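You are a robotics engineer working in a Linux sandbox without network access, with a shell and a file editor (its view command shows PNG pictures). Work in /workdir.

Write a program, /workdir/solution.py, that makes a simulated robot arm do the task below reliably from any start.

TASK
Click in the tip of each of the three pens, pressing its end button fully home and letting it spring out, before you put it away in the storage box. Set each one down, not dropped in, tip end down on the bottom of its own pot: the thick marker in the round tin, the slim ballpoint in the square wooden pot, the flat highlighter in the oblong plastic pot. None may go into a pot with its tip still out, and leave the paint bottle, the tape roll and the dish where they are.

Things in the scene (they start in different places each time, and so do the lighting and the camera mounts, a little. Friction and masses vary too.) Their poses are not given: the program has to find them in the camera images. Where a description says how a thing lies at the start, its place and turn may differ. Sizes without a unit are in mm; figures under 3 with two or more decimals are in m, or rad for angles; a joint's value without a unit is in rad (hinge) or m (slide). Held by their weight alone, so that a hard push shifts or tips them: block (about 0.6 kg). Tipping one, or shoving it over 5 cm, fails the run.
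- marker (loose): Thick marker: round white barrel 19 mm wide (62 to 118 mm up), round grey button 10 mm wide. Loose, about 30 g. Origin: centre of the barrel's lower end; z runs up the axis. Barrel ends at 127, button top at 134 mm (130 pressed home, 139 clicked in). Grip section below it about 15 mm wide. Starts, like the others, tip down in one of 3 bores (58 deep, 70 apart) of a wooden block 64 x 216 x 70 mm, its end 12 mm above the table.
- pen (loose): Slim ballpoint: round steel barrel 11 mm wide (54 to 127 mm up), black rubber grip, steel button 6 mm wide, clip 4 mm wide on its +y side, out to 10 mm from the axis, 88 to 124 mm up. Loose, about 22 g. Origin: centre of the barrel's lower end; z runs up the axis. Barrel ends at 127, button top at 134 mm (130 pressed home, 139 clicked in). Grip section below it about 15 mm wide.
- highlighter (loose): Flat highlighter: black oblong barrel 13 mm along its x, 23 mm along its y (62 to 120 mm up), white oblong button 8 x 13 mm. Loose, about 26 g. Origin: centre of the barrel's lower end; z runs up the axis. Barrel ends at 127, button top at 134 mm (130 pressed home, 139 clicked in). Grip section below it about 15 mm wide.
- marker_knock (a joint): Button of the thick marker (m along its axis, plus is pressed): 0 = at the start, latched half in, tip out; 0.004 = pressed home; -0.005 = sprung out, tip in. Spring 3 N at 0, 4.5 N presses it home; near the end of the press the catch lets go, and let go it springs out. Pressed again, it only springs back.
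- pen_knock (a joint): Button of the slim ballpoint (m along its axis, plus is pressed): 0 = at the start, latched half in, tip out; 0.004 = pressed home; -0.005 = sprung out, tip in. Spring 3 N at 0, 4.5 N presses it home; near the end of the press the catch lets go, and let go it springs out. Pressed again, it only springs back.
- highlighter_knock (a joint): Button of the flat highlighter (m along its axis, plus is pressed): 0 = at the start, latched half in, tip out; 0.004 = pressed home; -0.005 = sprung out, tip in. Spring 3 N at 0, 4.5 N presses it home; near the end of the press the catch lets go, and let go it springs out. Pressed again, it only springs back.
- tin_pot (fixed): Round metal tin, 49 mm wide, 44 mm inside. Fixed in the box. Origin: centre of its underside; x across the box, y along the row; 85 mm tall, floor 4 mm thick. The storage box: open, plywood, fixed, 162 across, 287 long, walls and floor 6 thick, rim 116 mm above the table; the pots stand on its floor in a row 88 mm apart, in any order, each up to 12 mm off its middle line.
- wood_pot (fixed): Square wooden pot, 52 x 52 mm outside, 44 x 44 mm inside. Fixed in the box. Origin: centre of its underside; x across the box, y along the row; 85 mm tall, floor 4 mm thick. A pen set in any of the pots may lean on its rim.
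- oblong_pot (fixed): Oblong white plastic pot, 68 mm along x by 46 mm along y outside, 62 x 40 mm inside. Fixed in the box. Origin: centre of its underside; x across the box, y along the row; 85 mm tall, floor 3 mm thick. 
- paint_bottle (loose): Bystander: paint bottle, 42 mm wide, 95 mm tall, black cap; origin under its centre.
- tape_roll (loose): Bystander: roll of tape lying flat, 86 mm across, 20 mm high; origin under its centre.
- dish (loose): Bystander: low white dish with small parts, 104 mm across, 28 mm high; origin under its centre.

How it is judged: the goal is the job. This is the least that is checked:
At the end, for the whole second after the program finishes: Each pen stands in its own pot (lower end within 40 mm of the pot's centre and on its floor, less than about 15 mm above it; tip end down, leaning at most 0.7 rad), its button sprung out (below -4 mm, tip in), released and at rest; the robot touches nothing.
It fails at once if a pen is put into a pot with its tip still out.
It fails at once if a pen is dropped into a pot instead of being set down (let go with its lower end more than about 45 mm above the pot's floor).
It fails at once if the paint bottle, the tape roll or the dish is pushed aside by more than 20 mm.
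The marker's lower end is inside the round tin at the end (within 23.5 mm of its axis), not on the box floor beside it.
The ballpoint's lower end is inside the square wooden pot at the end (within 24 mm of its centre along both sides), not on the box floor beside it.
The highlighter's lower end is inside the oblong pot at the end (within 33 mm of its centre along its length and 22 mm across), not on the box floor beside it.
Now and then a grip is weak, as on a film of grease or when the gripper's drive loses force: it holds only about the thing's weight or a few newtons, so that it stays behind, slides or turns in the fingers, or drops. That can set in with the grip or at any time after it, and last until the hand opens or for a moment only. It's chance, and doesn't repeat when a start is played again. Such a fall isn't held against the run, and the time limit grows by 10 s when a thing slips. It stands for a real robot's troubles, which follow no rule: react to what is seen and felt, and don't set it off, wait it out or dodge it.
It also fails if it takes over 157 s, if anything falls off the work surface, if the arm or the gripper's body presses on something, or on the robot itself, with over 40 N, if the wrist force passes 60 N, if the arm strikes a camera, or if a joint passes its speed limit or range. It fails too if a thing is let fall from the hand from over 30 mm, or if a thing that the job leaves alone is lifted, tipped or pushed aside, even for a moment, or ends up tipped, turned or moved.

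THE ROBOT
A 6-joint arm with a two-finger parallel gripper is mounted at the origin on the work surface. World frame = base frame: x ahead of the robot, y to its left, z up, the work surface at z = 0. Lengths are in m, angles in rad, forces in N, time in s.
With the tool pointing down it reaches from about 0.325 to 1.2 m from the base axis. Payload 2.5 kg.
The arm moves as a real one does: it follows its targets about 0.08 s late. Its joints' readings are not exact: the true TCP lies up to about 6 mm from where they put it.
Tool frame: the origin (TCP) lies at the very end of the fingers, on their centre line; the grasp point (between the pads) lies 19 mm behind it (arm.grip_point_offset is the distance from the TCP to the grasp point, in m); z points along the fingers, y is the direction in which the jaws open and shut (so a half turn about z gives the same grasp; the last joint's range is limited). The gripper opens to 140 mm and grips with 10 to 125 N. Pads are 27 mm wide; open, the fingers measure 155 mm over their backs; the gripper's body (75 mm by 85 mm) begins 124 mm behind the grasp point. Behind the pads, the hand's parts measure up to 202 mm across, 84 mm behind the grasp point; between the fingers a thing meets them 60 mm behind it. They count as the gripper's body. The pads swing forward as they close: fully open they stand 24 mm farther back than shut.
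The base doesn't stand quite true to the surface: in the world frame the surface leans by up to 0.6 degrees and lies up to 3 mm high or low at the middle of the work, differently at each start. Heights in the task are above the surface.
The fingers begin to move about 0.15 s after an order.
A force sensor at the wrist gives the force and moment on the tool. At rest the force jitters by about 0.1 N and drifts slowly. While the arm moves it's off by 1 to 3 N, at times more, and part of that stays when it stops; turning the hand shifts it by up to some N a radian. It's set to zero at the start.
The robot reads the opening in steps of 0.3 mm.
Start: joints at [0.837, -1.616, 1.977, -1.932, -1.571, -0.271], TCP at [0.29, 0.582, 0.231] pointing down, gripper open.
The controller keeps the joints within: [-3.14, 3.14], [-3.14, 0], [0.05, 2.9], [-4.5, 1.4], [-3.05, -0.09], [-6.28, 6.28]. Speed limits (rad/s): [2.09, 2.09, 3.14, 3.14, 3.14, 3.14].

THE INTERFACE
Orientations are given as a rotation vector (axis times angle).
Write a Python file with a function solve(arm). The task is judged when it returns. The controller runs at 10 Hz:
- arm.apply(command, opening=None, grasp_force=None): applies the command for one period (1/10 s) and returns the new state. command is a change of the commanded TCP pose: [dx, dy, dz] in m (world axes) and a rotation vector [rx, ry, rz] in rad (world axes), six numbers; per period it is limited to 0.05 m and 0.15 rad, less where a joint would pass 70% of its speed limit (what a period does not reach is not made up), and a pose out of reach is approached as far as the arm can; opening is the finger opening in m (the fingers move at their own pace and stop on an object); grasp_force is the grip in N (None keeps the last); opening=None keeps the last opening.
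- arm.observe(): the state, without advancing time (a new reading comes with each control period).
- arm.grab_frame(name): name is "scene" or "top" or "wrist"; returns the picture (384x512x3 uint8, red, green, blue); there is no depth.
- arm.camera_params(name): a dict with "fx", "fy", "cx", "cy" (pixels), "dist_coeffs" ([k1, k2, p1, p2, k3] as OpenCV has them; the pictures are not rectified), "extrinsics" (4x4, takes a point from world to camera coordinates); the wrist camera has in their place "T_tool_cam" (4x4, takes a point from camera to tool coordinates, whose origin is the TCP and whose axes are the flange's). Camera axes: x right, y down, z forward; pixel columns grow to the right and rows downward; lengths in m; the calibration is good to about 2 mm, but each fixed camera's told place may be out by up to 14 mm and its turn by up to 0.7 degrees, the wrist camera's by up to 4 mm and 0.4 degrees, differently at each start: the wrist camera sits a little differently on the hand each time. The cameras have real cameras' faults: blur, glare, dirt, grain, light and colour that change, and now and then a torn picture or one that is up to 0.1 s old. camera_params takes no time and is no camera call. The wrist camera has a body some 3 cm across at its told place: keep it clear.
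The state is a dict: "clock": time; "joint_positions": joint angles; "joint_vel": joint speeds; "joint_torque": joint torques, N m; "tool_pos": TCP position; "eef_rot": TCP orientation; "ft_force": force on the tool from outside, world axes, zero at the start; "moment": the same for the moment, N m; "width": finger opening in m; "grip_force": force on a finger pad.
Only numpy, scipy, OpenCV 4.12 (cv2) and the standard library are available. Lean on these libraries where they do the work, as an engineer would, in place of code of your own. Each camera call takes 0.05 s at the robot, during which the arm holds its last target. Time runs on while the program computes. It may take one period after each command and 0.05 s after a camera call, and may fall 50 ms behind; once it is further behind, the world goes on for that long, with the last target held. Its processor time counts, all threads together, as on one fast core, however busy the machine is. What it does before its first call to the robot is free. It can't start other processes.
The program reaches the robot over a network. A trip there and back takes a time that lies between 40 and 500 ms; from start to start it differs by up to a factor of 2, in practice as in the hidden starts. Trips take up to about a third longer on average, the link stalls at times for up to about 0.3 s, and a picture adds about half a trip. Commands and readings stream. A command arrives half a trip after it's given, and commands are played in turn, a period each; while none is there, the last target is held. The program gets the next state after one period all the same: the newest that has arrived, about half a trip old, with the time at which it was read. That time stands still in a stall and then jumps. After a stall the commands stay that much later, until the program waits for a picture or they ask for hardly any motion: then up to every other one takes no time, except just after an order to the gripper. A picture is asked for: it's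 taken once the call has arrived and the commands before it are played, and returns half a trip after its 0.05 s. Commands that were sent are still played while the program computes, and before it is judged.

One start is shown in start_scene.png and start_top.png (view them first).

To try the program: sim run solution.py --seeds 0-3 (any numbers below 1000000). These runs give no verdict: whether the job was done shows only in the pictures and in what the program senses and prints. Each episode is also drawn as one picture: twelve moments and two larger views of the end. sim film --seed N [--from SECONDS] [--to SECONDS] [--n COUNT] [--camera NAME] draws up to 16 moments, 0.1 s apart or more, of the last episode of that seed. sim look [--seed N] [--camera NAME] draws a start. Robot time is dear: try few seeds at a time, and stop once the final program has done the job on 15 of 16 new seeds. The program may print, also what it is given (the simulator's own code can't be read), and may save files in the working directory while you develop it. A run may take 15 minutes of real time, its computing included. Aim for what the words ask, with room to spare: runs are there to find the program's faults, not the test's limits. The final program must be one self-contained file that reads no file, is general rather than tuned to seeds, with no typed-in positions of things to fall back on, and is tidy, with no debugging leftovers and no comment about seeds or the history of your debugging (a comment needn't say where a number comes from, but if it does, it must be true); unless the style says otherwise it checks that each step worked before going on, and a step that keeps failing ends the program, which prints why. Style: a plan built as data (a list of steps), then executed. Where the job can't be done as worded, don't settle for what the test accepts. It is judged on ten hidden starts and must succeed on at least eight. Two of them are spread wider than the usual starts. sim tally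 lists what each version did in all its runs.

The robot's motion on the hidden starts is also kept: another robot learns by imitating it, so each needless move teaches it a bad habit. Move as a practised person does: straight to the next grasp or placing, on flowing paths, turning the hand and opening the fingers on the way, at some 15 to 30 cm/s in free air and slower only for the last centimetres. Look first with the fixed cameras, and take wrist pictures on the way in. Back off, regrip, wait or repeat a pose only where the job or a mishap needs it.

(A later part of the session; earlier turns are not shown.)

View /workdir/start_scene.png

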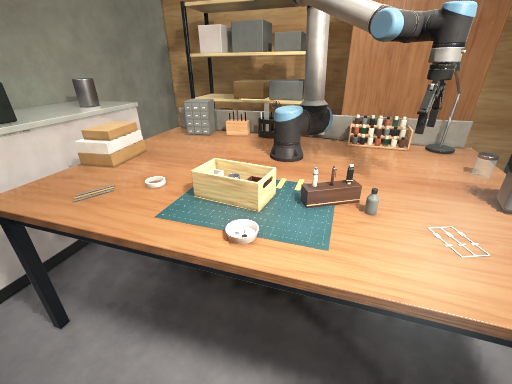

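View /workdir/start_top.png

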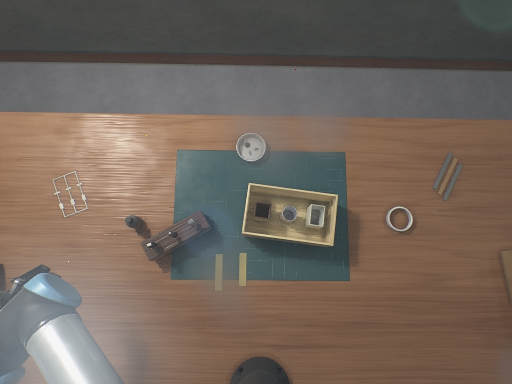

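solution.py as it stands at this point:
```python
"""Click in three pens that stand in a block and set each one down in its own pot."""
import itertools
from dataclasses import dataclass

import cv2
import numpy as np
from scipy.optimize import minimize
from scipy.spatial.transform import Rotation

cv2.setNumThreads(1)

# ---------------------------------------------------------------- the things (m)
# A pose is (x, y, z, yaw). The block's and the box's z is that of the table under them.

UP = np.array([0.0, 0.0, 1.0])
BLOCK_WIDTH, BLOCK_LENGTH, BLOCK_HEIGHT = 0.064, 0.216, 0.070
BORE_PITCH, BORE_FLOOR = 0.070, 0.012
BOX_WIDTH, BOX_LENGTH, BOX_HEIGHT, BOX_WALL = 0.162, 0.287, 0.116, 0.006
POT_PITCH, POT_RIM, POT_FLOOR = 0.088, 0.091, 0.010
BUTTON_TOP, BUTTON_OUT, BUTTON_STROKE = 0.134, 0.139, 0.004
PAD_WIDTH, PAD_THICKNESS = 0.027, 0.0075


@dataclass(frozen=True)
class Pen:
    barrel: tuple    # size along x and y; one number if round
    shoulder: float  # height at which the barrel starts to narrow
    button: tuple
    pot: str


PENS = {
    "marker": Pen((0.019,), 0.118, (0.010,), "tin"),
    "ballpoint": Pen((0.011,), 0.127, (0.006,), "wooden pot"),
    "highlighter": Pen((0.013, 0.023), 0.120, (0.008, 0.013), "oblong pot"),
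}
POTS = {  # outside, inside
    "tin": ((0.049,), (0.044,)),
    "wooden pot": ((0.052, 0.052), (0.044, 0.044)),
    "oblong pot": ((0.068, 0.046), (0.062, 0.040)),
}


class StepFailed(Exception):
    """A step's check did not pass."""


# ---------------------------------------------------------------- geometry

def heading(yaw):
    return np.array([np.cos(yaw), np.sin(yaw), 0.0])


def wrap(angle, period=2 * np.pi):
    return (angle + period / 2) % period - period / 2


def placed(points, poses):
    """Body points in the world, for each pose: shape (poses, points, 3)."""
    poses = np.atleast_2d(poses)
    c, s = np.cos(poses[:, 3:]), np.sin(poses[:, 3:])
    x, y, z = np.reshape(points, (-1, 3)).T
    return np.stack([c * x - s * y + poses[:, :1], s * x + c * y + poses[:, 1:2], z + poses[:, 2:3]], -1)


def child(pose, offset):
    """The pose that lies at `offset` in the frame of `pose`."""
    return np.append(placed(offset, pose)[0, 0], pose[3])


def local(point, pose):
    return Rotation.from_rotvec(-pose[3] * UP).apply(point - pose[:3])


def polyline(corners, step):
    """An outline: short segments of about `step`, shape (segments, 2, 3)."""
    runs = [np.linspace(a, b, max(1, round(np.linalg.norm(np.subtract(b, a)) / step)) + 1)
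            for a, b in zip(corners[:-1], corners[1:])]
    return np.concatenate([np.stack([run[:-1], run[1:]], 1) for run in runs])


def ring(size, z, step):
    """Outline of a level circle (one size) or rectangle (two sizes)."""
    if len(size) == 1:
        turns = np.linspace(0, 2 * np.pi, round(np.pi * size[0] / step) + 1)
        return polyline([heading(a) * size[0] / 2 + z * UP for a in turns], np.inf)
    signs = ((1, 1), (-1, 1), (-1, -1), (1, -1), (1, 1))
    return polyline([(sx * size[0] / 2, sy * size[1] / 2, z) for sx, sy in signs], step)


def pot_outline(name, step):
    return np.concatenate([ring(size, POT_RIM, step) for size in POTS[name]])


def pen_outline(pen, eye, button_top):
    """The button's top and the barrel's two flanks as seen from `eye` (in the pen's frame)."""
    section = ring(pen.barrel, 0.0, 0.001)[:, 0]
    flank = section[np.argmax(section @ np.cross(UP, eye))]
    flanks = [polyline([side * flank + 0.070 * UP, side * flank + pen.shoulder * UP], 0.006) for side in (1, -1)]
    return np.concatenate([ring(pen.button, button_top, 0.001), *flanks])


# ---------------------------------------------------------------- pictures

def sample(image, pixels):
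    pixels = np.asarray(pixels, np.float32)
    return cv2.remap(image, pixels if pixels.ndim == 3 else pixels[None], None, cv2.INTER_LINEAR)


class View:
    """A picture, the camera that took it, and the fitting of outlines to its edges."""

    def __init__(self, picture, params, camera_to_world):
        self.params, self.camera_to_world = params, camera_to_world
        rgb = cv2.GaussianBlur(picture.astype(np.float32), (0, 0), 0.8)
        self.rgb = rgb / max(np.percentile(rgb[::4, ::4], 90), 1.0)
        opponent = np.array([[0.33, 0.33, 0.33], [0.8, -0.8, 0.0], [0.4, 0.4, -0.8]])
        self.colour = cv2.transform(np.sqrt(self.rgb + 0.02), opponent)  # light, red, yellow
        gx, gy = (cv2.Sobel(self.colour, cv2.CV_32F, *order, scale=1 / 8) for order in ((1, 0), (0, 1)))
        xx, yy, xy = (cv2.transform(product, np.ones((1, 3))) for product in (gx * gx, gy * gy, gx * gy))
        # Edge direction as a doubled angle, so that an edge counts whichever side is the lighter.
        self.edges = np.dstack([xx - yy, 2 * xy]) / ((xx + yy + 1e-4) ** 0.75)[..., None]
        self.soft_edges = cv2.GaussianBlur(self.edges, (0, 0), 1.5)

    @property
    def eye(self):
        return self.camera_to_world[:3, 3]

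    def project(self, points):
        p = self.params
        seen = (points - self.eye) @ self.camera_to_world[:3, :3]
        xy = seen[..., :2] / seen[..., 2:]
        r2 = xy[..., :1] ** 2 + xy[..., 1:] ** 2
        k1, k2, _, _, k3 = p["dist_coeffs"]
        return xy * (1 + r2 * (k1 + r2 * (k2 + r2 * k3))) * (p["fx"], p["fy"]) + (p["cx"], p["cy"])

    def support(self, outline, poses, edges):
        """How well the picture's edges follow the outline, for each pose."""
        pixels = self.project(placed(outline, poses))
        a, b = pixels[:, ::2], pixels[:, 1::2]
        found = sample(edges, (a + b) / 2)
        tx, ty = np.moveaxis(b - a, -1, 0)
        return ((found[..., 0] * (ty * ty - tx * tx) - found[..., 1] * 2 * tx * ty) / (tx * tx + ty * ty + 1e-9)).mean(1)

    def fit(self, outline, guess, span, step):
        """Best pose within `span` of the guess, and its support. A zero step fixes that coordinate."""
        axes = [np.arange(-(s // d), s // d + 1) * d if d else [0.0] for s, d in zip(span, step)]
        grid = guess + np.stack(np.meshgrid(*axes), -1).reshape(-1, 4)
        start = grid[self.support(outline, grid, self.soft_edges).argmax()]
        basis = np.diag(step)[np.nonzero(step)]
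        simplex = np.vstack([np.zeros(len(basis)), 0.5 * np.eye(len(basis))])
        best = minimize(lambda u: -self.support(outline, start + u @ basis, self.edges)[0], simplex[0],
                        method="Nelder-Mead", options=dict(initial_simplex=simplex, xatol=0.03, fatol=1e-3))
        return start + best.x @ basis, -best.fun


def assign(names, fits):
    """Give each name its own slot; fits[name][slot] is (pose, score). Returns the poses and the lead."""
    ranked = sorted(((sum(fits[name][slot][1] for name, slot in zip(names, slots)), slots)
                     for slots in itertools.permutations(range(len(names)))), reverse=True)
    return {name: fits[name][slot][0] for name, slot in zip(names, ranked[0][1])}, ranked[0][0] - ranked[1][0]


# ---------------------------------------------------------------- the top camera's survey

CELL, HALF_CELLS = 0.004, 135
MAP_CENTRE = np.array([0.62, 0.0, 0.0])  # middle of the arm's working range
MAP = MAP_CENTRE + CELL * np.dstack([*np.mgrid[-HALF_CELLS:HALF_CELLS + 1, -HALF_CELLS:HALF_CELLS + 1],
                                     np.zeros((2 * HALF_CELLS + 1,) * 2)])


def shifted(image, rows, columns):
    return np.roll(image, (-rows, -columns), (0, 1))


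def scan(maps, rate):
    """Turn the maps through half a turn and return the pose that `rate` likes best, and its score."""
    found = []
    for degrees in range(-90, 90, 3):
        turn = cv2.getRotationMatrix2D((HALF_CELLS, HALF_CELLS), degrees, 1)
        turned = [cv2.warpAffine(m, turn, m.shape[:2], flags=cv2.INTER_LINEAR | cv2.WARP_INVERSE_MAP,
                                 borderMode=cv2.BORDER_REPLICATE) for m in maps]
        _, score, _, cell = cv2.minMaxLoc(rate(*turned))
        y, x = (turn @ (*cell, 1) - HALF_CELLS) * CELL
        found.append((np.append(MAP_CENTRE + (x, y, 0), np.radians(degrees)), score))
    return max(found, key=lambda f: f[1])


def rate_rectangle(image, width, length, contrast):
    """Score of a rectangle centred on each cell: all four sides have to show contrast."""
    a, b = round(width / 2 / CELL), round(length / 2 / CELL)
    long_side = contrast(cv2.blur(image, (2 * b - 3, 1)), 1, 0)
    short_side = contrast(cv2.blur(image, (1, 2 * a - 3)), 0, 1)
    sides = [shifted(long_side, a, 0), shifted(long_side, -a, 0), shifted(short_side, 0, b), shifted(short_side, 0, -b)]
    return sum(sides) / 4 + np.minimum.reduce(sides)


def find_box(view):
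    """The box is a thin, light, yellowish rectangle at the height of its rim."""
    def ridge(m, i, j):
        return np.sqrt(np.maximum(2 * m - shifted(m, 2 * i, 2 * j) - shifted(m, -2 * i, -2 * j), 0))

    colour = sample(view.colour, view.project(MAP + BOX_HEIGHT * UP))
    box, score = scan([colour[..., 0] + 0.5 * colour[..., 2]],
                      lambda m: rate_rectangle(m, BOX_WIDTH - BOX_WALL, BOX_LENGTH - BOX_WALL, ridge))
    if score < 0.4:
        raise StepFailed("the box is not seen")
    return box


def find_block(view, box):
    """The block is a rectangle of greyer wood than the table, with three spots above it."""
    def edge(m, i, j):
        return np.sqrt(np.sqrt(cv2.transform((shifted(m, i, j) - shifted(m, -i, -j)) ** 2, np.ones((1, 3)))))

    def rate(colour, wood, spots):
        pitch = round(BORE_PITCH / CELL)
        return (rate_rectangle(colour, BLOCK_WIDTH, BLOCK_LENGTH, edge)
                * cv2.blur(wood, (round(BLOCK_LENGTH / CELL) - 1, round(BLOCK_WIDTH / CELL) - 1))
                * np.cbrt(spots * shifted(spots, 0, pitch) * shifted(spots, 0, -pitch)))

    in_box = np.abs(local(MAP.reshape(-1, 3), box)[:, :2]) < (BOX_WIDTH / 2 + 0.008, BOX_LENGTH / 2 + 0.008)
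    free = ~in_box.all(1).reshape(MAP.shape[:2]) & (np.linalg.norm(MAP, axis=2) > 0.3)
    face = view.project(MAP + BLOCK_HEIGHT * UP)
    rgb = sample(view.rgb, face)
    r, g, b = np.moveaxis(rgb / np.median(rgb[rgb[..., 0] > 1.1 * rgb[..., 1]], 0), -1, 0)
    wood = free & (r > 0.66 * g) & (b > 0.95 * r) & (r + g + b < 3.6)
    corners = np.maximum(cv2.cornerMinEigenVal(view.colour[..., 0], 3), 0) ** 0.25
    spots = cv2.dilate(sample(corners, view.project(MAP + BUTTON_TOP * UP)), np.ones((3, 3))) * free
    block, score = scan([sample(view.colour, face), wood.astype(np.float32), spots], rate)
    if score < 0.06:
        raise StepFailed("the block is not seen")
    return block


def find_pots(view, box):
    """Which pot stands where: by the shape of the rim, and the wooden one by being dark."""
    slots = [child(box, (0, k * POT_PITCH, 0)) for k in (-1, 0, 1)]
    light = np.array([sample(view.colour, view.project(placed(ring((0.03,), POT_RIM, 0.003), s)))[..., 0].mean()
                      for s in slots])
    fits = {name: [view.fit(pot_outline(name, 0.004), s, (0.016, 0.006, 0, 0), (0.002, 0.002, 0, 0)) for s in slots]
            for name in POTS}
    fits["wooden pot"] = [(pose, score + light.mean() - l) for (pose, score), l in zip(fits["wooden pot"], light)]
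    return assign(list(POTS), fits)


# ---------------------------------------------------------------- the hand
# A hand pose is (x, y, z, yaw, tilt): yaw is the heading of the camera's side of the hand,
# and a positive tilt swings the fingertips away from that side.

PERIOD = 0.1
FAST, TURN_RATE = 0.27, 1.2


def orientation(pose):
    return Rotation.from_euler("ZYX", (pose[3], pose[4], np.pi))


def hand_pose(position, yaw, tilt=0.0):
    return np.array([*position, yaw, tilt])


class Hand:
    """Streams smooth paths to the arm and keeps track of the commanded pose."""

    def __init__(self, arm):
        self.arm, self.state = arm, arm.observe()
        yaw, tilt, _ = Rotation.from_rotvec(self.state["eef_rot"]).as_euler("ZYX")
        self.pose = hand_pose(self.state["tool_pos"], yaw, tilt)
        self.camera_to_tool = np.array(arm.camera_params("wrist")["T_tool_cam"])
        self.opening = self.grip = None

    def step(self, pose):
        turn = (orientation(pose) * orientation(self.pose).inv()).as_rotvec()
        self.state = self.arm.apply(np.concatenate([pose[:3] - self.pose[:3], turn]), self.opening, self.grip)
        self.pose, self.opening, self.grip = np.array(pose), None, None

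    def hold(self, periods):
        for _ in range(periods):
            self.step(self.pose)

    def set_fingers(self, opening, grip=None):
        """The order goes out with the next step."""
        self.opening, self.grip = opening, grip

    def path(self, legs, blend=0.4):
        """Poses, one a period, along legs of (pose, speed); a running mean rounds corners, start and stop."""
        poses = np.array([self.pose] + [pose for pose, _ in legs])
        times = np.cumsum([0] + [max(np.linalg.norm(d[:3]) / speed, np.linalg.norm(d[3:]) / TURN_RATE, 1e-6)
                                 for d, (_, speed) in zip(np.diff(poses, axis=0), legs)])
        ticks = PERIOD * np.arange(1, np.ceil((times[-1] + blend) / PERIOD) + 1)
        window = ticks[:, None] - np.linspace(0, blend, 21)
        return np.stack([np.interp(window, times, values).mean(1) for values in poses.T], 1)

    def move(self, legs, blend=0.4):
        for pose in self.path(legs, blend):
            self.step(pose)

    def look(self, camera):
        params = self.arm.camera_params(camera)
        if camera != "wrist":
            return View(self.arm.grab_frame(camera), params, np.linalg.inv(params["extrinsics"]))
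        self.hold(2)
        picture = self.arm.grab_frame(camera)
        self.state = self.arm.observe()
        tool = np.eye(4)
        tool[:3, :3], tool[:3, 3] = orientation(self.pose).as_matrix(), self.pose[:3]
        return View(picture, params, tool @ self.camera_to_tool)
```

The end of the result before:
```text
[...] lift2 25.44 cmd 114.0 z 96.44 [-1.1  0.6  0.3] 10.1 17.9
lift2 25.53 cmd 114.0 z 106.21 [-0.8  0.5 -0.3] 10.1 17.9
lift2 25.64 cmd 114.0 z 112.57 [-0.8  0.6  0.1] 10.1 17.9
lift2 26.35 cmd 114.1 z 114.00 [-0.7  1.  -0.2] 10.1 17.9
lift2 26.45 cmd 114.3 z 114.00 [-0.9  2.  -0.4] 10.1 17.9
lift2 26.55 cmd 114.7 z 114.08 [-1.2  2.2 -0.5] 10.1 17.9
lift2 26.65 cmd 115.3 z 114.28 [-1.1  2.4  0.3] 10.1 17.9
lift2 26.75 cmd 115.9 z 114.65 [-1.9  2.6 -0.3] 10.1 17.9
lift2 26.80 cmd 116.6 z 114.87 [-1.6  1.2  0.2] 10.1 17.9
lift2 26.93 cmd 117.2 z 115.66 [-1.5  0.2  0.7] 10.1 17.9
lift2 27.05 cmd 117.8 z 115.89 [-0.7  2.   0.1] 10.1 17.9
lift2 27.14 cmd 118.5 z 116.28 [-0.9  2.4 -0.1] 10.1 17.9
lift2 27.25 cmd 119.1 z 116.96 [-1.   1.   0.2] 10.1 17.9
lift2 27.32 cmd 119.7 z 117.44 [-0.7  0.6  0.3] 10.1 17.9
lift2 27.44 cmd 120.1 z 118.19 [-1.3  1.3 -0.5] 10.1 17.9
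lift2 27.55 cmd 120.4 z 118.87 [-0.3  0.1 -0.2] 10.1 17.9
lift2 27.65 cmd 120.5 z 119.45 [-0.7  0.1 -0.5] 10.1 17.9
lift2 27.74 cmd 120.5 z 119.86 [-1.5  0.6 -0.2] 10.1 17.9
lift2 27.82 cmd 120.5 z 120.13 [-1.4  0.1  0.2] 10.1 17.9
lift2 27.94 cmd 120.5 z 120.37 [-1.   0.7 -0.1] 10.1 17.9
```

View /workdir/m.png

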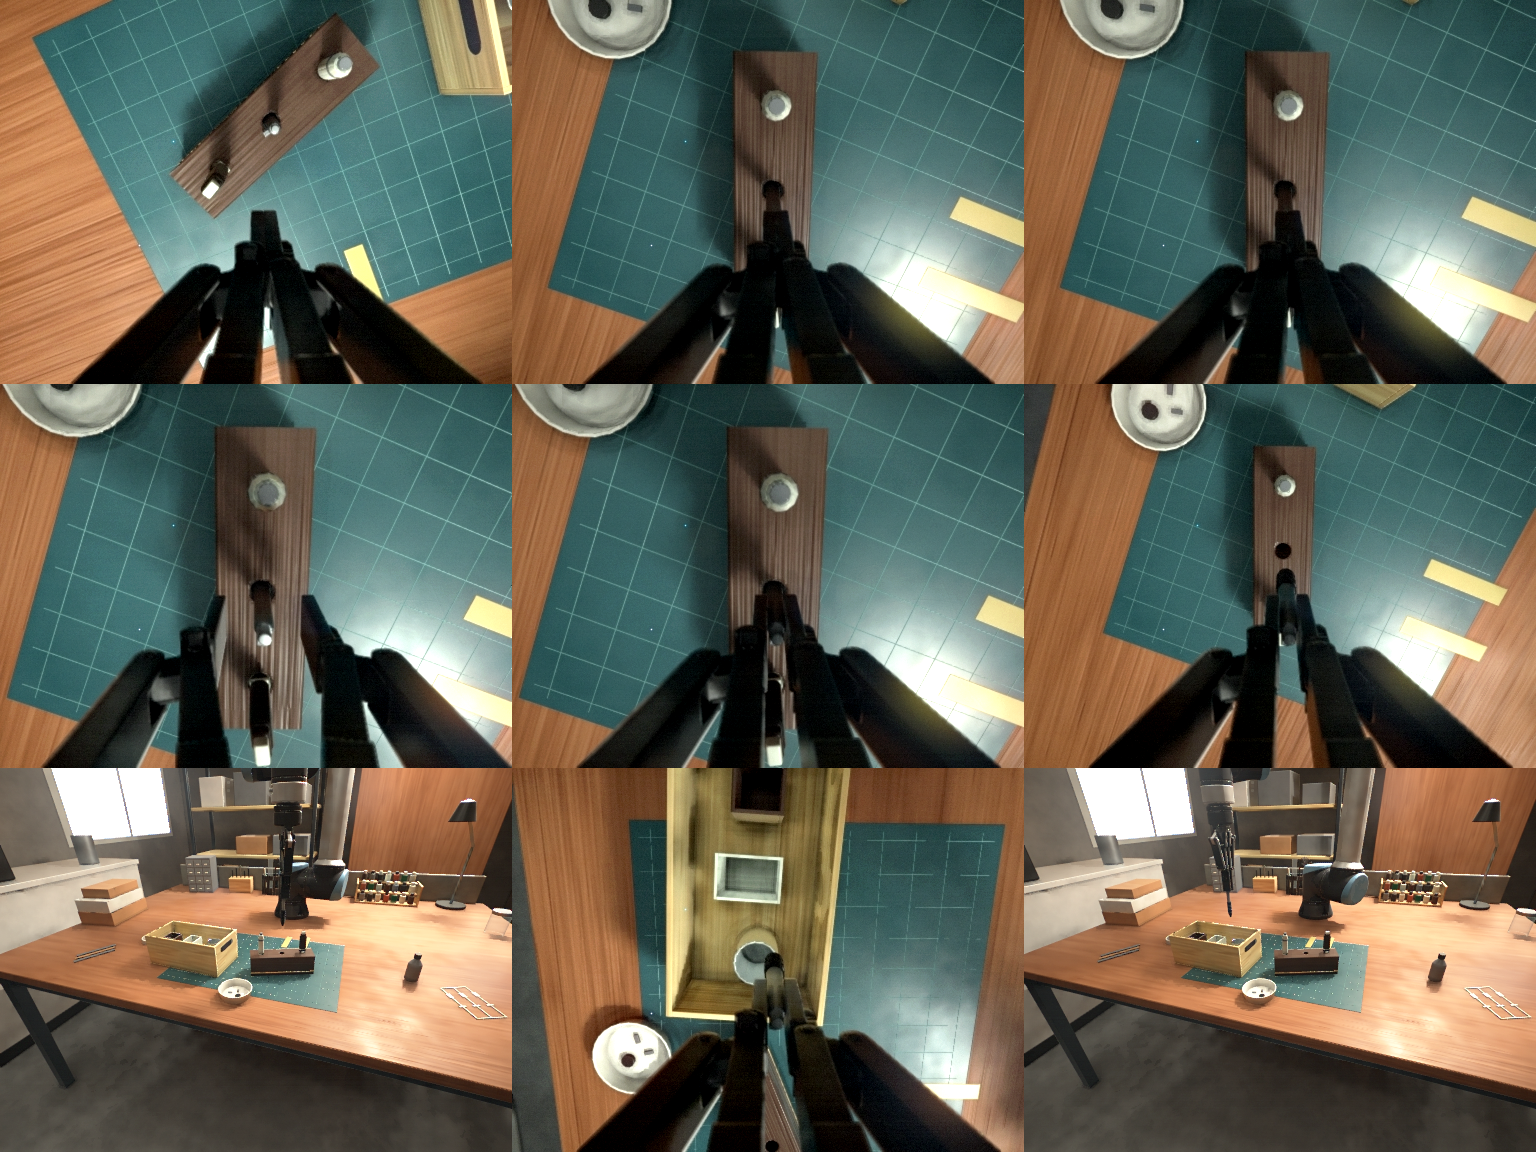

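```bash
cd /workdir; python3 - <<'E'
s=open('solution.py').read()
head=s.split("# ---------------------------------------------------------------- the hand")[0]
head=head.replace('''        start = grid[self.support(outline, grid, self.soft_edges).argmax()]
        basis = np.diag(step)[np.nonzero(step)]
        simplex = np.vstack([np.zeros(len(basis)), 0.5 * np.eye(len(basis))])
        best = minimize(lambda u: -self.support(outline, start + u @ basis, self.edges)[0], simplex[0],
                        method="Nelder-Mead", options=dict(initial_simplex=simplex, xatol=0.03, fatol=1e-3))
        return start + best.x @ basis, -best.fun
''','''        basis = np.diag(step)[np.nonzero(step)]
        simplex = np.vstack([np.zeros(len(basis)), 0.5 * np.eye(len(basis))])

        def polish(start):
            best = minimize(lambda u: -self.support(outline, start + u @ basis, self.edges)[0], simplex[0],
                            method="Nelder-Mead", options=dict(initial_simplex=simplex, xatol=0.03, fatol=1e-3))
            return start + best.x @ basis, -best.fun

        ranking = np.argsort(-self.support(outline, grid, self.soft_edges))
        return max(map(polish, grid[ranking[:starts]]), key=lambda fitted: fitted[1])
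''').replace("def fit(self, outline, guess, span, step):","def fit(self, outline, guess, span, step, starts=1):")
open('p1.py','w').write(head)
E
cat > p2.py <<'E'
# ---------------------------------------------------------------- the wrist camera's measurements

TIP_EDGE = 0.0105  # from the TCP to the fingertips' edge that faces the camera, as it shows in the picture


def fingertip_offset(view, tool):
    """Where the shut fingertips show in the picture, less where the camera's told place puts them."""
    corners = [(TIP_EDGE, side * PAD_THICKNESS, z) for side, z in ((1, 0.03), (1, 0), (-1, 0), (-1, 0.03))]
    seen, score = view.fit(polyline(corners, 0.0015), tool, (0.007, 0.007, 0, 0), (0.001, 0.001, 0, 0))
    log("tip", local(seen[:3], tool), score)
    if score < 0.08:
        raise StepFailed("the fingertips are not seen")
    return seen[:3] - tool[:3]


def measure_block(view, guess):
    block, score = view.fit(ring((BLOCK_WIDTH, BLOCK_LENGTH), BLOCK_HEIGHT, 0.008), guess,
                            (0.041, 0.041, 0, 0.11), (0.004, 0.004, 0.004, 0.025), starts=3)
    log("block", block, block - guess, score)
    if score < 0.08 or abs(block[2]) > 0.02:
        raise StepFailed("the block is not seen from the wrist")
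    return block


def measure_pens(view, block):
    """Which pen stands where: by its outline, and the marker by its white shoulder."""
    bores = [child(block, (0, k * BORE_PITCH, BORE_FLOOR)) for k in (-1, 0, 1)]
    fits = {name: [view.fit(pen_outline(pen, local(view.eye, bore), BUTTON_TOP), bore,
                            (0.0011, 0.0011, 0, 0.5), (0.001, 0.001, 0, 0.12 if len(pen.button) == 2 else 0))
                   for bore in bores] for name, pen in PENS.items()}
    shoulder = ring((0.016,), PENS["marker"].shoulder, 0.002)
    light = np.array([np.median(sample(view.colour, view.project(placed(shoulder, bore)))[..., 0]) for bore in bores])
    log("pens", np.array([[f[1] for f in fits[n]] for n in PENS]).ravel(), light)
    score = np.mean([max(fits[name][k][1] for name in PENS) for k in range(3)])
    fits["marker"] = [(pose, fit + l - light.mean()) for (pose, fit), l in zip(fits["marker"], light)]
    pens, lead = assign(list(PENS), fits)
    log("pens", {n: np.r_[local(q[:3], block)[:2], q[3] - block[3]] for n, q in pens.items()}, score, lead)
    if score < 0.07:
        raise StepFailed("the pens are not seen in the block")
    return pens


def measure_box(view, box, pots):
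    """Fit the box's rim and the pots' rims as one; `pots` holds their places in the box's frame."""
    rims = [ring((BOX_WIDTH - inset, BOX_LENGTH - inset), BOX_HEIGHT, 0.016) for inset in (0, 2 * BOX_WALL)]
    outline = np.concatenate(rims + [pot_outline(name, 0.008) + place for name, place in pots.items()])
    pixels = view.project(placed(outline[:, 0], box))[0]
    outline = outline[(pixels[:, 1] > -30) & (pixels[:, 1] < 270)]
    fitted, score = view.fit(outline, box, (0.025, 0.025, 0, 0.06), (0.003, 0.003, 0.004, 0.025), starts=4)
    log("box", fitted, fitted - box, score)
    if score < 0.06 or abs(fitted[2] - box[2]) > 0.015:
        raise StepFailed("the box is not seen from the wrist")
    return fitted


def measure_pot(view, name, guess):
    pot, score = view.fit(pot_outline(name, 0.003), guess, (0.0031, 0.0031, 0, 0), (0.001, 0.001, 0, 0))
    log("pot", name, local(pot[:3], guess), score)
    if score < 0.06:
        raise StepFailed(f"the {name} is not seen from the wrist")
    return pot


# ---------------------------------------------------------------- the hand
# A hand pose is (x, y, z, yaw, tilt): yaw is the heading of the camera's side of the hand,
# and a positive tilt swings the fingertips away from that side.

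PERIOD = 0.1
FAST, NEAR, SLOW, TURN_RATE = 0.27, 0.12, 0.025, 1.2
COLLISION_FORCE = 20.0


class PenLost(StepFailed):
    """The pen is no longer between the fingers."""


def orientation(pose):
    return Rotation.from_euler("ZYX", (pose[3], pose[4], np.pi))


def hand_pose(position, yaw, tilt=0.0):
    return np.array([*position, yaw, tilt])


def raised(pose, height):
    return pose + (0, 0, height, 0, 0)


class Hand:
    """Streams smooth paths to the arm and keeps track of the commanded pose."""

    def __init__(self, arm):
        self.arm, self.state = arm, arm.observe()
        yaw, tilt, _ = Rotation.from_rotvec(self.state["eef_rot"]).as_euler("ZYX")
        self.pose = hand_pose(self.state["tool_pos"], yaw, tilt)
        self.camera_to_tool = np.array(arm.camera_params("wrist")["T_tool_cam"])
        self.order = (None, None)
        self.held_width = None

    @property
    def height(self):
        return self.state["tool_pos"][2]

    @property
    def push(self):
        return self.state["ft_force"][2]

    def set_fingers(self, opening, grip=None):
        """The order goes out with the next step."""
        self.order, self.held_width = (opening, grip), None

    def step(self, pose):
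        turn = (orientation(pose) * orientation(self.pose).inv()).as_rotvec()
        self.state = self.arm.apply(np.concatenate([pose[:3] - self.pose[:3], turn]), *self.order)
        self.pose, self.order = np.array(pose), (None, None)
        if self.held_width and self.state["width"] < self.held_width - 0.005:
            self.held_width = None
            raise PenLost("the pen slipped out of the fingers")

    def hold(self, periods):
        for _ in range(periods):
            self.step(self.pose)

    def wait_for(self, condition, periods=20):
        for _ in range(periods):
            if condition(self.state):
                return True
            self.hold(1)
        return False

    def path(self, legs, blend=0.4):
        """Poses, one a period, along legs of (pose, speed); a running mean rounds corners, start and stop."""
        poses = np.array([self.pose] + [pose for pose, _ in legs])
        times = np.cumsum([0] + [max(np.linalg.norm(d[:3]) / speed, np.linalg.norm(d[3:]) / TURN_RATE, 1e-6)
                                 for d, (_, speed) in zip(np.diff(poses, axis=0), legs)])
        ticks = PERIOD * np.arange(1, np.ceil((times[-1] + blend) / PERIOD - 0.3) + 1)
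        window = np.append(ticks[:-1], np.inf)[:, None] - np.linspace(0, blend, 21)
        return np.stack([np.interp(window, times, values).mean(1) for values in poses.T], 1)

    def move(self, legs, blend=0.4):
        for pose in self.path(legs, blend):
            self.step(pose)

    def look(self, camera):
        params = self.arm.camera_params(camera)
        if camera != "wrist":
            return View(self.arm.grab_frame(camera), params, np.linalg.inv(params["extrinsics"]))
        self.hold(2)
        picture = self.arm.grab_frame(camera)
        self.state = self.arm.observe()
        tool = np.eye(4)
        tool[:3, :3], tool[:3, 3] = orientation(self.pose).as_matrix(), self.pose[:3]
        return View(picture, params, tool @ self.camera_to_tool)


# ---------------------------------------------------------------- the steps

GRIP_HEIGHT = 0.092     # the TCP above a held pen's lower end
CARRY_HEIGHT = 0.175    # a carried pen's lower end above the table
PASS_HEIGHT = 0.190     # the empty hand's TCP above the table
OPENING, GRIP = 0.042, 12.0


class Job:
    """What is known of the scene, and the steps of the plan."""

    def __init__(self, arm):
        self.hand = Hand(arm)
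        self.block = self.box = None
        self.pens, self.pots = {}, {}  # pens: poses; pots: places in the box's frame
        self.height_known = False

    def yaw_along(self, thing):
        """The hand's yaw along the row of the block or box, with the camera ahead on the way to the box."""
        return self.forward + wrap(thing[3] + np.pi / 2 - self.forward, np.pi)

    def survey(self):
        view = self.hand.look("top")
        self.box = find_box(view)
        self.block = find_block(view, self.box)
        pots, lead = find_pots(view, self.box)
        if lead < 0.05:
            raise StepFailed("the pots cannot be told apart")
        shift = np.mean([local(pose[:3], self.box)[1] for pose in pots.values()])
        self.box = child(self.box, (0, shift, 0))
        for name, pose in pots.items():
            x, y, _ = local(pose[:3], self.box)
            self.pots[name] = np.array([x, round(y / POT_PITCH) * POT_PITCH, 0.0])
        towards_box = self.box[:2] - self.block[:2]
        bearing = np.arctan2(towards_box[1], towards_box[0])
        self.forward = bearing + wrap(self.box[3] + np.pi / 2 - bearing, np.pi)
        log("survey", self.block, self.box, self.pots, lead)

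    def inspect_block(self):
        """Stop on the way in where the whole block shows, slantwise, beyond the shut fingertips."""
        hand = self.hand
        along = self.yaw_along(self.block)
        yaw = along + 0.8 * np.sign(hand.pose[3] - along)
        hand.set_fingers(0.0, 30.0)
        hand.move([(hand_pose(self.block[:3] - 0.035 * heading(yaw) + 0.225 * UP, yaw), FAST)], 0.5)
        view = hand.look("wrist")
        offset = fingertip_offset(view, hand.pose[:4])
        view.camera_to_world[:3, 3] -= offset
        hand.camera_to_tool[:3, 3] -= orientation(hand.pose).inv().apply(offset)
        block = measure_block(view, self.block)
        self.pens = measure_pens(view, block)
        self.box[:3] += block[:3] - self.block[:3]  # the top camera is off by much the same for both
        self.block = block

    def click(self, name):
        """Press the button to its hard stop with the shut fingertips and feel it follow them back up."""
        hand = self.hand
        top = hand_pose(self.pens[name][:3] + BUTTON_TOP * UP, self.yaw_along(self.block))
        legs = [(raised(top, 0.022), FAST), (raised(top, 0.003 if self.height_known else 0.006), NEAR)]
        if hand.pose[2] < top[2] + 0.018:
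            legs.insert(0, (raised(hand.pose, top[2] + 0.022 - hand.pose[2]), NEAR))
        hand.move(legs, 0.3)

        floor = top[2] - (BUTTON_STROKE + 0.0015 if self.height_known else 0.002)
        for _ in range(60):
            force = 2 * hand.state["grip_force"]
            if force > 8.0 and hand.height < top[2] + 0.012:
                break
            floor = min(floor, hand.height - (0.0028 if force > 0.8 else 0.0065))
            if floor < top[2] - 0.025:
                raise StepFailed(f"the {name}'s button was not met")
            hand.step(raised(hand.pose, max(floor - hand.pose[2], -SLOW * PERIOD)))
        else:
            raise StepFailed(f"the {name}'s button did not reach its stop")
        home = hand.height + (force - 4.5) / 15000
        error = home + BUTTON_STROKE - top[2]

        reach = 0.0
        clear = home + 0.013
        for _ in range(25):
            hand.step(raised(hand.pose, min(clear - hand.pose[2], SLOW * PERIOD if hand.pose[2] > home + 0.002 else 0.004)))
            if hand.state["grip_force"] > 0.3:
                reach = max(reach, hand.height - home)
            if reach > BUTTON_STROKE + 0.0015 or hand.height > home + 0.011:
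                break
        log("click", name, error, force, reach)
        if reach <= BUTTON_STROKE + 0.0015:
            raise StepFailed(f"the {name}'s button was not felt to spring out")
        for pose in (*self.pens.values(), self.block, self.box):
            pose[2] += error
        hand.camera_to_tool[2, 3] -= error
        self.height_known = True

    def pick(self, name):
        hand = self.hand
        pen = self.pens[name]
        yaw = self.yaw_along(self.block) + np.clip(wrap(pen[3] - self.block[3]), -0.45, 0.45)
        grasp = hand_pose(pen[:3] + GRIP_HEIGHT * UP, yaw)
        if np.linalg.norm(hand.pose[:2] - pen[:2]) < 0.01:
            hand.move([(raised(grasp, BUTTON_OUT - GRIP_HEIGHT + 0.006), NEAR)], 0.1)
            hand.set_fingers(OPENING)
            hand.hold(2)
            legs = []
        else:
            height = self.block[2] + PASS_HEIGHT
            legs = [(raised(hand.pose, height - hand.pose[2]), FAST), (raised(grasp, height - grasp[2]), FAST)]
        hand.move(legs + [(grasp, 0.16)])
        before = hand.state["ft_force"]
        hand.set_fingers(0.0, GRIP)
        hand.hold(3)
        hand.wait_for(lambda s: s["grip_force"] > 3.0 or s["width"] < 0.005)
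        width = hand.state["width"]
        log("pick", name, width, hand.state["grip_force"], orientation(hand.pose).inv().apply(hand.state["ft_force"] - before))
        if abs(width - PENS[name].barrel[0]) > 0.004:
            raise StepFailed(f"the fingers closed to {width * 1000:.0f} mm, not on the {name}")
        hand.held_width = width

    def carry(self, name):
        hand, pot = self.hand, PENS[name].pot
        yaw = self.yaw_along(self.box)
        over = hand_pose(child(self.box, self.pots[pot])[:3] - 0.045 * heading(yaw) + (CARRY_HEIGHT + GRIP_HEIGHT) * UP, yaw)
        hand.move([(raised(hand.pose, 0.02), NEAR), (raised(hand.pose, over[2] - hand.pose[2]), FAST), (over, FAST)], 0.5)
        view = hand.look("wrist")
        self.box = measure_box(view, self.box, self.pots)
        self.pots[pot] = local(measure_pot(view, pot, child(self.box, self.pots[pot]))[:3], self.box)

    def set_down(self, name):
        hand = self.hand
        rest = hand_pose(child(self.box, self.pots[PENS[name].pot])[:3] + (POT_FLOOR + GRIP_HEIGHT) * UP, hand.pose[3])
        free = hand.push
        hand.move([(raised(rest, 0.145), FAST), (raised(rest, 0.04), 0.2), (raised(rest, 0.004), 0.08)])
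        for _ in range(60):
            if hand.push - free > 3.0 or hand.height < rest[2] - 0.008:
                break
            floor = min(rest[2], hand.height - 0.0028)
            hand.step(raised(hand.pose, max(floor - hand.pose[2], -0.0015)))
        log("set", name, hand.height - rest[2], hand.push - free)
        hand.set_fingers(OPENING)
        hand.step(raised(hand.pose, hand.height - hand.pose[2]))
        if not hand.wait_for(lambda s: s["width"] > OPENING - 0.012):
            raise StepFailed("the fingers did not open")

    def withdraw(self):
        hand = self.hand
        hand.move([(raised(hand.pose, self.box[2] + PASS_HEIGHT + 0.02 - hand.pose[2]), 0.2)])
        hand.look("wrist")

    def pen_steps(self):
        order = sorted(self.pens, key=lambda name: np.linalg.norm(self.pens[name][:2] - self.box[:2]))
        return ([(self.click, name) for name in reversed(order)]
                + [(step, name) for name in order for step in (self.pick, self.carry, self.set_down)]
                + [(self.withdraw,)])


def log(*a):
    pass


def solve(arm):
    job = Job(arm)
    job.survey()
    job.inspect_block()
    for step, *args in job.pen_steps():
        step(*args)
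E
cat > rec.py <<'E'


import pickle, traceback
np.set_printoptions(precision=4,suppress=True,linewidth=200)
_solve=solve; _R=[None]
class Rec:
    def __init__(s,arm): s.a=arm; s.log=[]; s.pics=[]; s.notes=[]
    def __getattr__(s,n): return getattr(s.a,n)
    def apply(s,c,o=None,g=None):
        st=s.a.apply(c,o,g); s.log.append((np.array(c),o,st)); return st
    def grab_frame(s,n):
        im=s.a.grab_frame(n); s.pics.append((n,im,s.a.camera_params(n),s.a.observe())); return im
def log(*a):
    t=_R[0].a.observe()['clock']
    print('%.1f'%t,*[round(float(x),4) if isinstance(x,float) else x for x in a]); _R[0].notes.append((t,len(_R[0].pics)-1,a))
def solve(arm):
    r=_R[0]=Rec(arm)
    try: _solve(r)
    except Exception: print(traceback.format_exc()[-600:])
    key='%.4f'%arm.camera_params('top')['extrinsics'][0,3]; print('key',key)
    pickle.dump((r.log,r.pics,r.notes),open('d/run_%s.pkl'%key,'wb'))
E
cat p1.py p2.py > solution.py; cat solution.py rec.py > dev.py; sim run dev.py --seeds 0-3
```

```text
seed 0: ran (8.55 s, 0.53 s of it while the program computed)
  peaks (forces smoothed over 0.04 s; joint_speed as a share of its limit): {'wrist_N': 15.53, 'joint_speed': 0.4}
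  printed:
    0.6 survey [ 0.472 -0.116  0.     0.   ] [0.5242 0.2989 0.     0.1047] {'tin': array([-0.002,  0.   ,  0.   ]), 'wooden pot': array([0.003, 0.088, 0.   ]), 'oblong pot': array([ 0.0036, -0.088 ,  0.    ])} 0.1524
    4.3 tip [-0.0006 -0.0014  0.    ] 0.2379
    4.4 block [ 0.4688 -0.1201  0.0061  0.0211] [-0.0032 -0.0041  0.0061  0.0211] 0.1936
    4.5 pens [0.1292 0.1747 0.1241 0.1479 0.065  0.1401 0.192  0.0952 0.1143] [0.7097 0.9993 0.7696]
    4.5 pens {'marker': array([-0.002 , -0.0011,  0.    ]), 'ballpoint': array([-0.0008,  0.0692,  0.    ]), 'highlighter': array([-0.0011, -0.068 , -0.3177])} 0.1689 0.0699
    7.1 click highlighter -0.0008 16.3471 0.0009
    Traceback (most recent call last):
      File "/workdir/dev.py", line 587, in solve
        try: _solve(r)
             ~~~~~~^^^
      File "/workdir/dev.py", line 569, in solve
        step(*args)
        ~~~~^^^^^^^
      File "/workdir/dev.py", line 493, in click
        raise StepFailed(f"the {name}'s button was not felt to spring out")
    program.StepFailed: the highlighter's button was not felt to spring out
    
    key 0.0053
seed 1: ran (10.11 s, 0.48 s of it while the program computed)
  peaks (forces smoothed over 0.04 s; joint_speed as a share of its limit): {'wrist_N': 19.32, 'joint_speed': 0.41}
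  printed:
    0.5 survey [0.5985 0.1117 0.     0.3665] [ 0.616  -0.2191  0.      0.    ] {'tin': array([0.006, 0.088, 0.   ]), 'wooden pot': array([ 0.0024, -0.088 ,  0.    ]), 'oblong pot': array([0.015, 0.   , 0.   ])} 0.1747
    3.5 tip [-0.0002  0.0023  0.    ] 0.3844
    3.7 block [0.61   0.0954 0.0035 0.3486] [ 0.0114 -0.0164  0.0035 -0.0179] 0.212
    3.7 pens [0.2207 0.1444 0.1805 0.1082 0.1359 0.1822 0.1048 0.107  0.3019] [0.9939 0.7406 0.6616]
    3.7 pens {'marker': array([ 0.0004, -0.0698,  0.    ]), 'ballpoint': array([0.0002, 0.0009, 0.    ]), 'highlighter': array([0.0003, 0.0698, 0.1603])} 0.2223 0.1485
    6.1 click highlighter 0.0005 8.0551 0.0063
    8.6 click ballpoint -0.0017 15.0067 0.0
    Traceback (most recent call last):
      File "/workdir/dev.py", line 587, in solve
        try: _solve(r)
             ~~~~~~^^^
      File "/workdir/dev.py", line 569, in solve
        step(*args)
        ~~~~^^^^^^^
      File "/workdir/dev.py", line 493, in click
        raise StepFailed(f"the {name}'s button was not felt to spring out")
    program.StepFailed: the ballpoint's button was not felt to spring out
    
    key 0.0013
seed 2: ran (13.21 s, 0.43 s of it while the program computed)
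  peaks (forces smoothed over 0.04 s; joint_speed as a share of its limit): {'wrist_N': 17.97, 'joint_speed': 0.41}
  printed:
    0.6 survey [ 0.4541 -0.3036  0.     -0.3142] [ 0.5674  0.2983  0.     -0.2618] {'tin': array([0.0076, 0.    , 0.    ]), 'wooden pot': array([ 0.0075, -0.088 ,  0.    ]), 'oblong pot': array([-0.0084,  0.088 ,  0.    ])} 0.2766
    5.0 tip [-0.0011 -0.0013  0.    ] 0.2359
    5.1 block [ 0.4498 -0.311   0.0011 -0.3573] [-0.0043 -0.0074  0.0011 -0.0432] 0.1338
    5.1 pens [0.0909 0.1996 0.1971 0.1842 0.0932 0.0778 0.1047 0.1105 0.2427] [0.7341 0.941  0.7159]
    5.1 pens {'marker': array([-0.0011, -0.0001,  0.    ]), 'ballpoint': array([-0.0015, -0.0698,  0.    ]), 'highlighter': array([-0.0015,  0.0695, -0.1018])} 0.2088 0.2445
    7.5 click ballpoint -0.0006 11.906 0.0071
    9.4 click marker 0.0003 11.9239 0.0063
    11.7 click highlighter 0.0005 10.2991 0.0052
    Traceback (most recent call last):
      File "/workdir/dev.py", line 587, in solve
        try: _solve(r)
             ~~~~~~^^^
      File "/workdir/dev.py", line 569, in solve
        step(*args)
        ~~~~^^^^^^^
      File "/workdir/dev.py", line 493, in click
        raise StepFailed(f"the {name}'s button was not felt to spring out")
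    program.StepFailed: the highlighter's button was not felt to spring out
    
    key 0.0366
seed 3: ran (10.77 s, 0.44 s of it while the program computed)
  peaks (forces smoothed over 0.04 s; joint_speed as a share of its limit): {'wrist_N': 19.72, 'joint_speed': 0.42}
  printed:
    0.5 survey [0.4388 0.2559 0.     0.2094] [ 0.5286 -0.2954  0.     -0.2094] {'tin': array([0.0033, 0.    , 0.    ]), 'wooden pot': array([-0.0108,  0.088 ,  0.    ]), 'oblong pot': array([-0.0022, -0.088 ,  0.    ])} 0.221
    2.8 tip [-0.0049 -0.0014  0.    ] 0.2094
    2.9 block [0.447  0.2638 0.0017 0.1672] [ 0.0082  0.0079  0.0017 -0.0423] 0.1884
    2.9 pens [0.2187 0.2182 0.1353 0.094  0.1023 0.1391 0.1138 0.2651 0.1155] [0.9613 0.7815 0.6781]
    2.9 pens {'marker': array([-0.0008, -0.0701,  0.    ]), 'ballpoint': array([-0.0009,  0.0693,  0.    ]), 'highlighter': array([-0.0007, -0.0008, -0.2551])} 0.2076 0.1864
    5.4 click ballpoint -0.0026 9.8623 0.0081
    7.2 click highlighter 0.0013 15.1845 0.0069
    9.3 click marker 0.0004 9.316 0.0051
    Traceback (most recent call last):
      File "/workdir/dev.py", line 587, in solve
        try: _solve(r)
             ~~~~~~^^^
      File "/workdir/dev.py", line 569, in solve
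        step(*args)
        ~~~~^^^^^^^
      File "/workdir/dev.py", line 493, in click
        raise StepFailed(f"the {name}'s button was not felt to spring out")
    program.StepFailed: the marker's button was not felt to spring out
    
    key -0.0119
seed 0 drawn, picture: /workdir/pics/film_10_0.png
seed 1 drawn, picture: /workdir/pics/film_10_1.png
seed 2 drawn, picture: /workdir/pics/film_10_2.png
seed 3 drawn, picture: /workdir/pics/film_10_3.png
4 run
```

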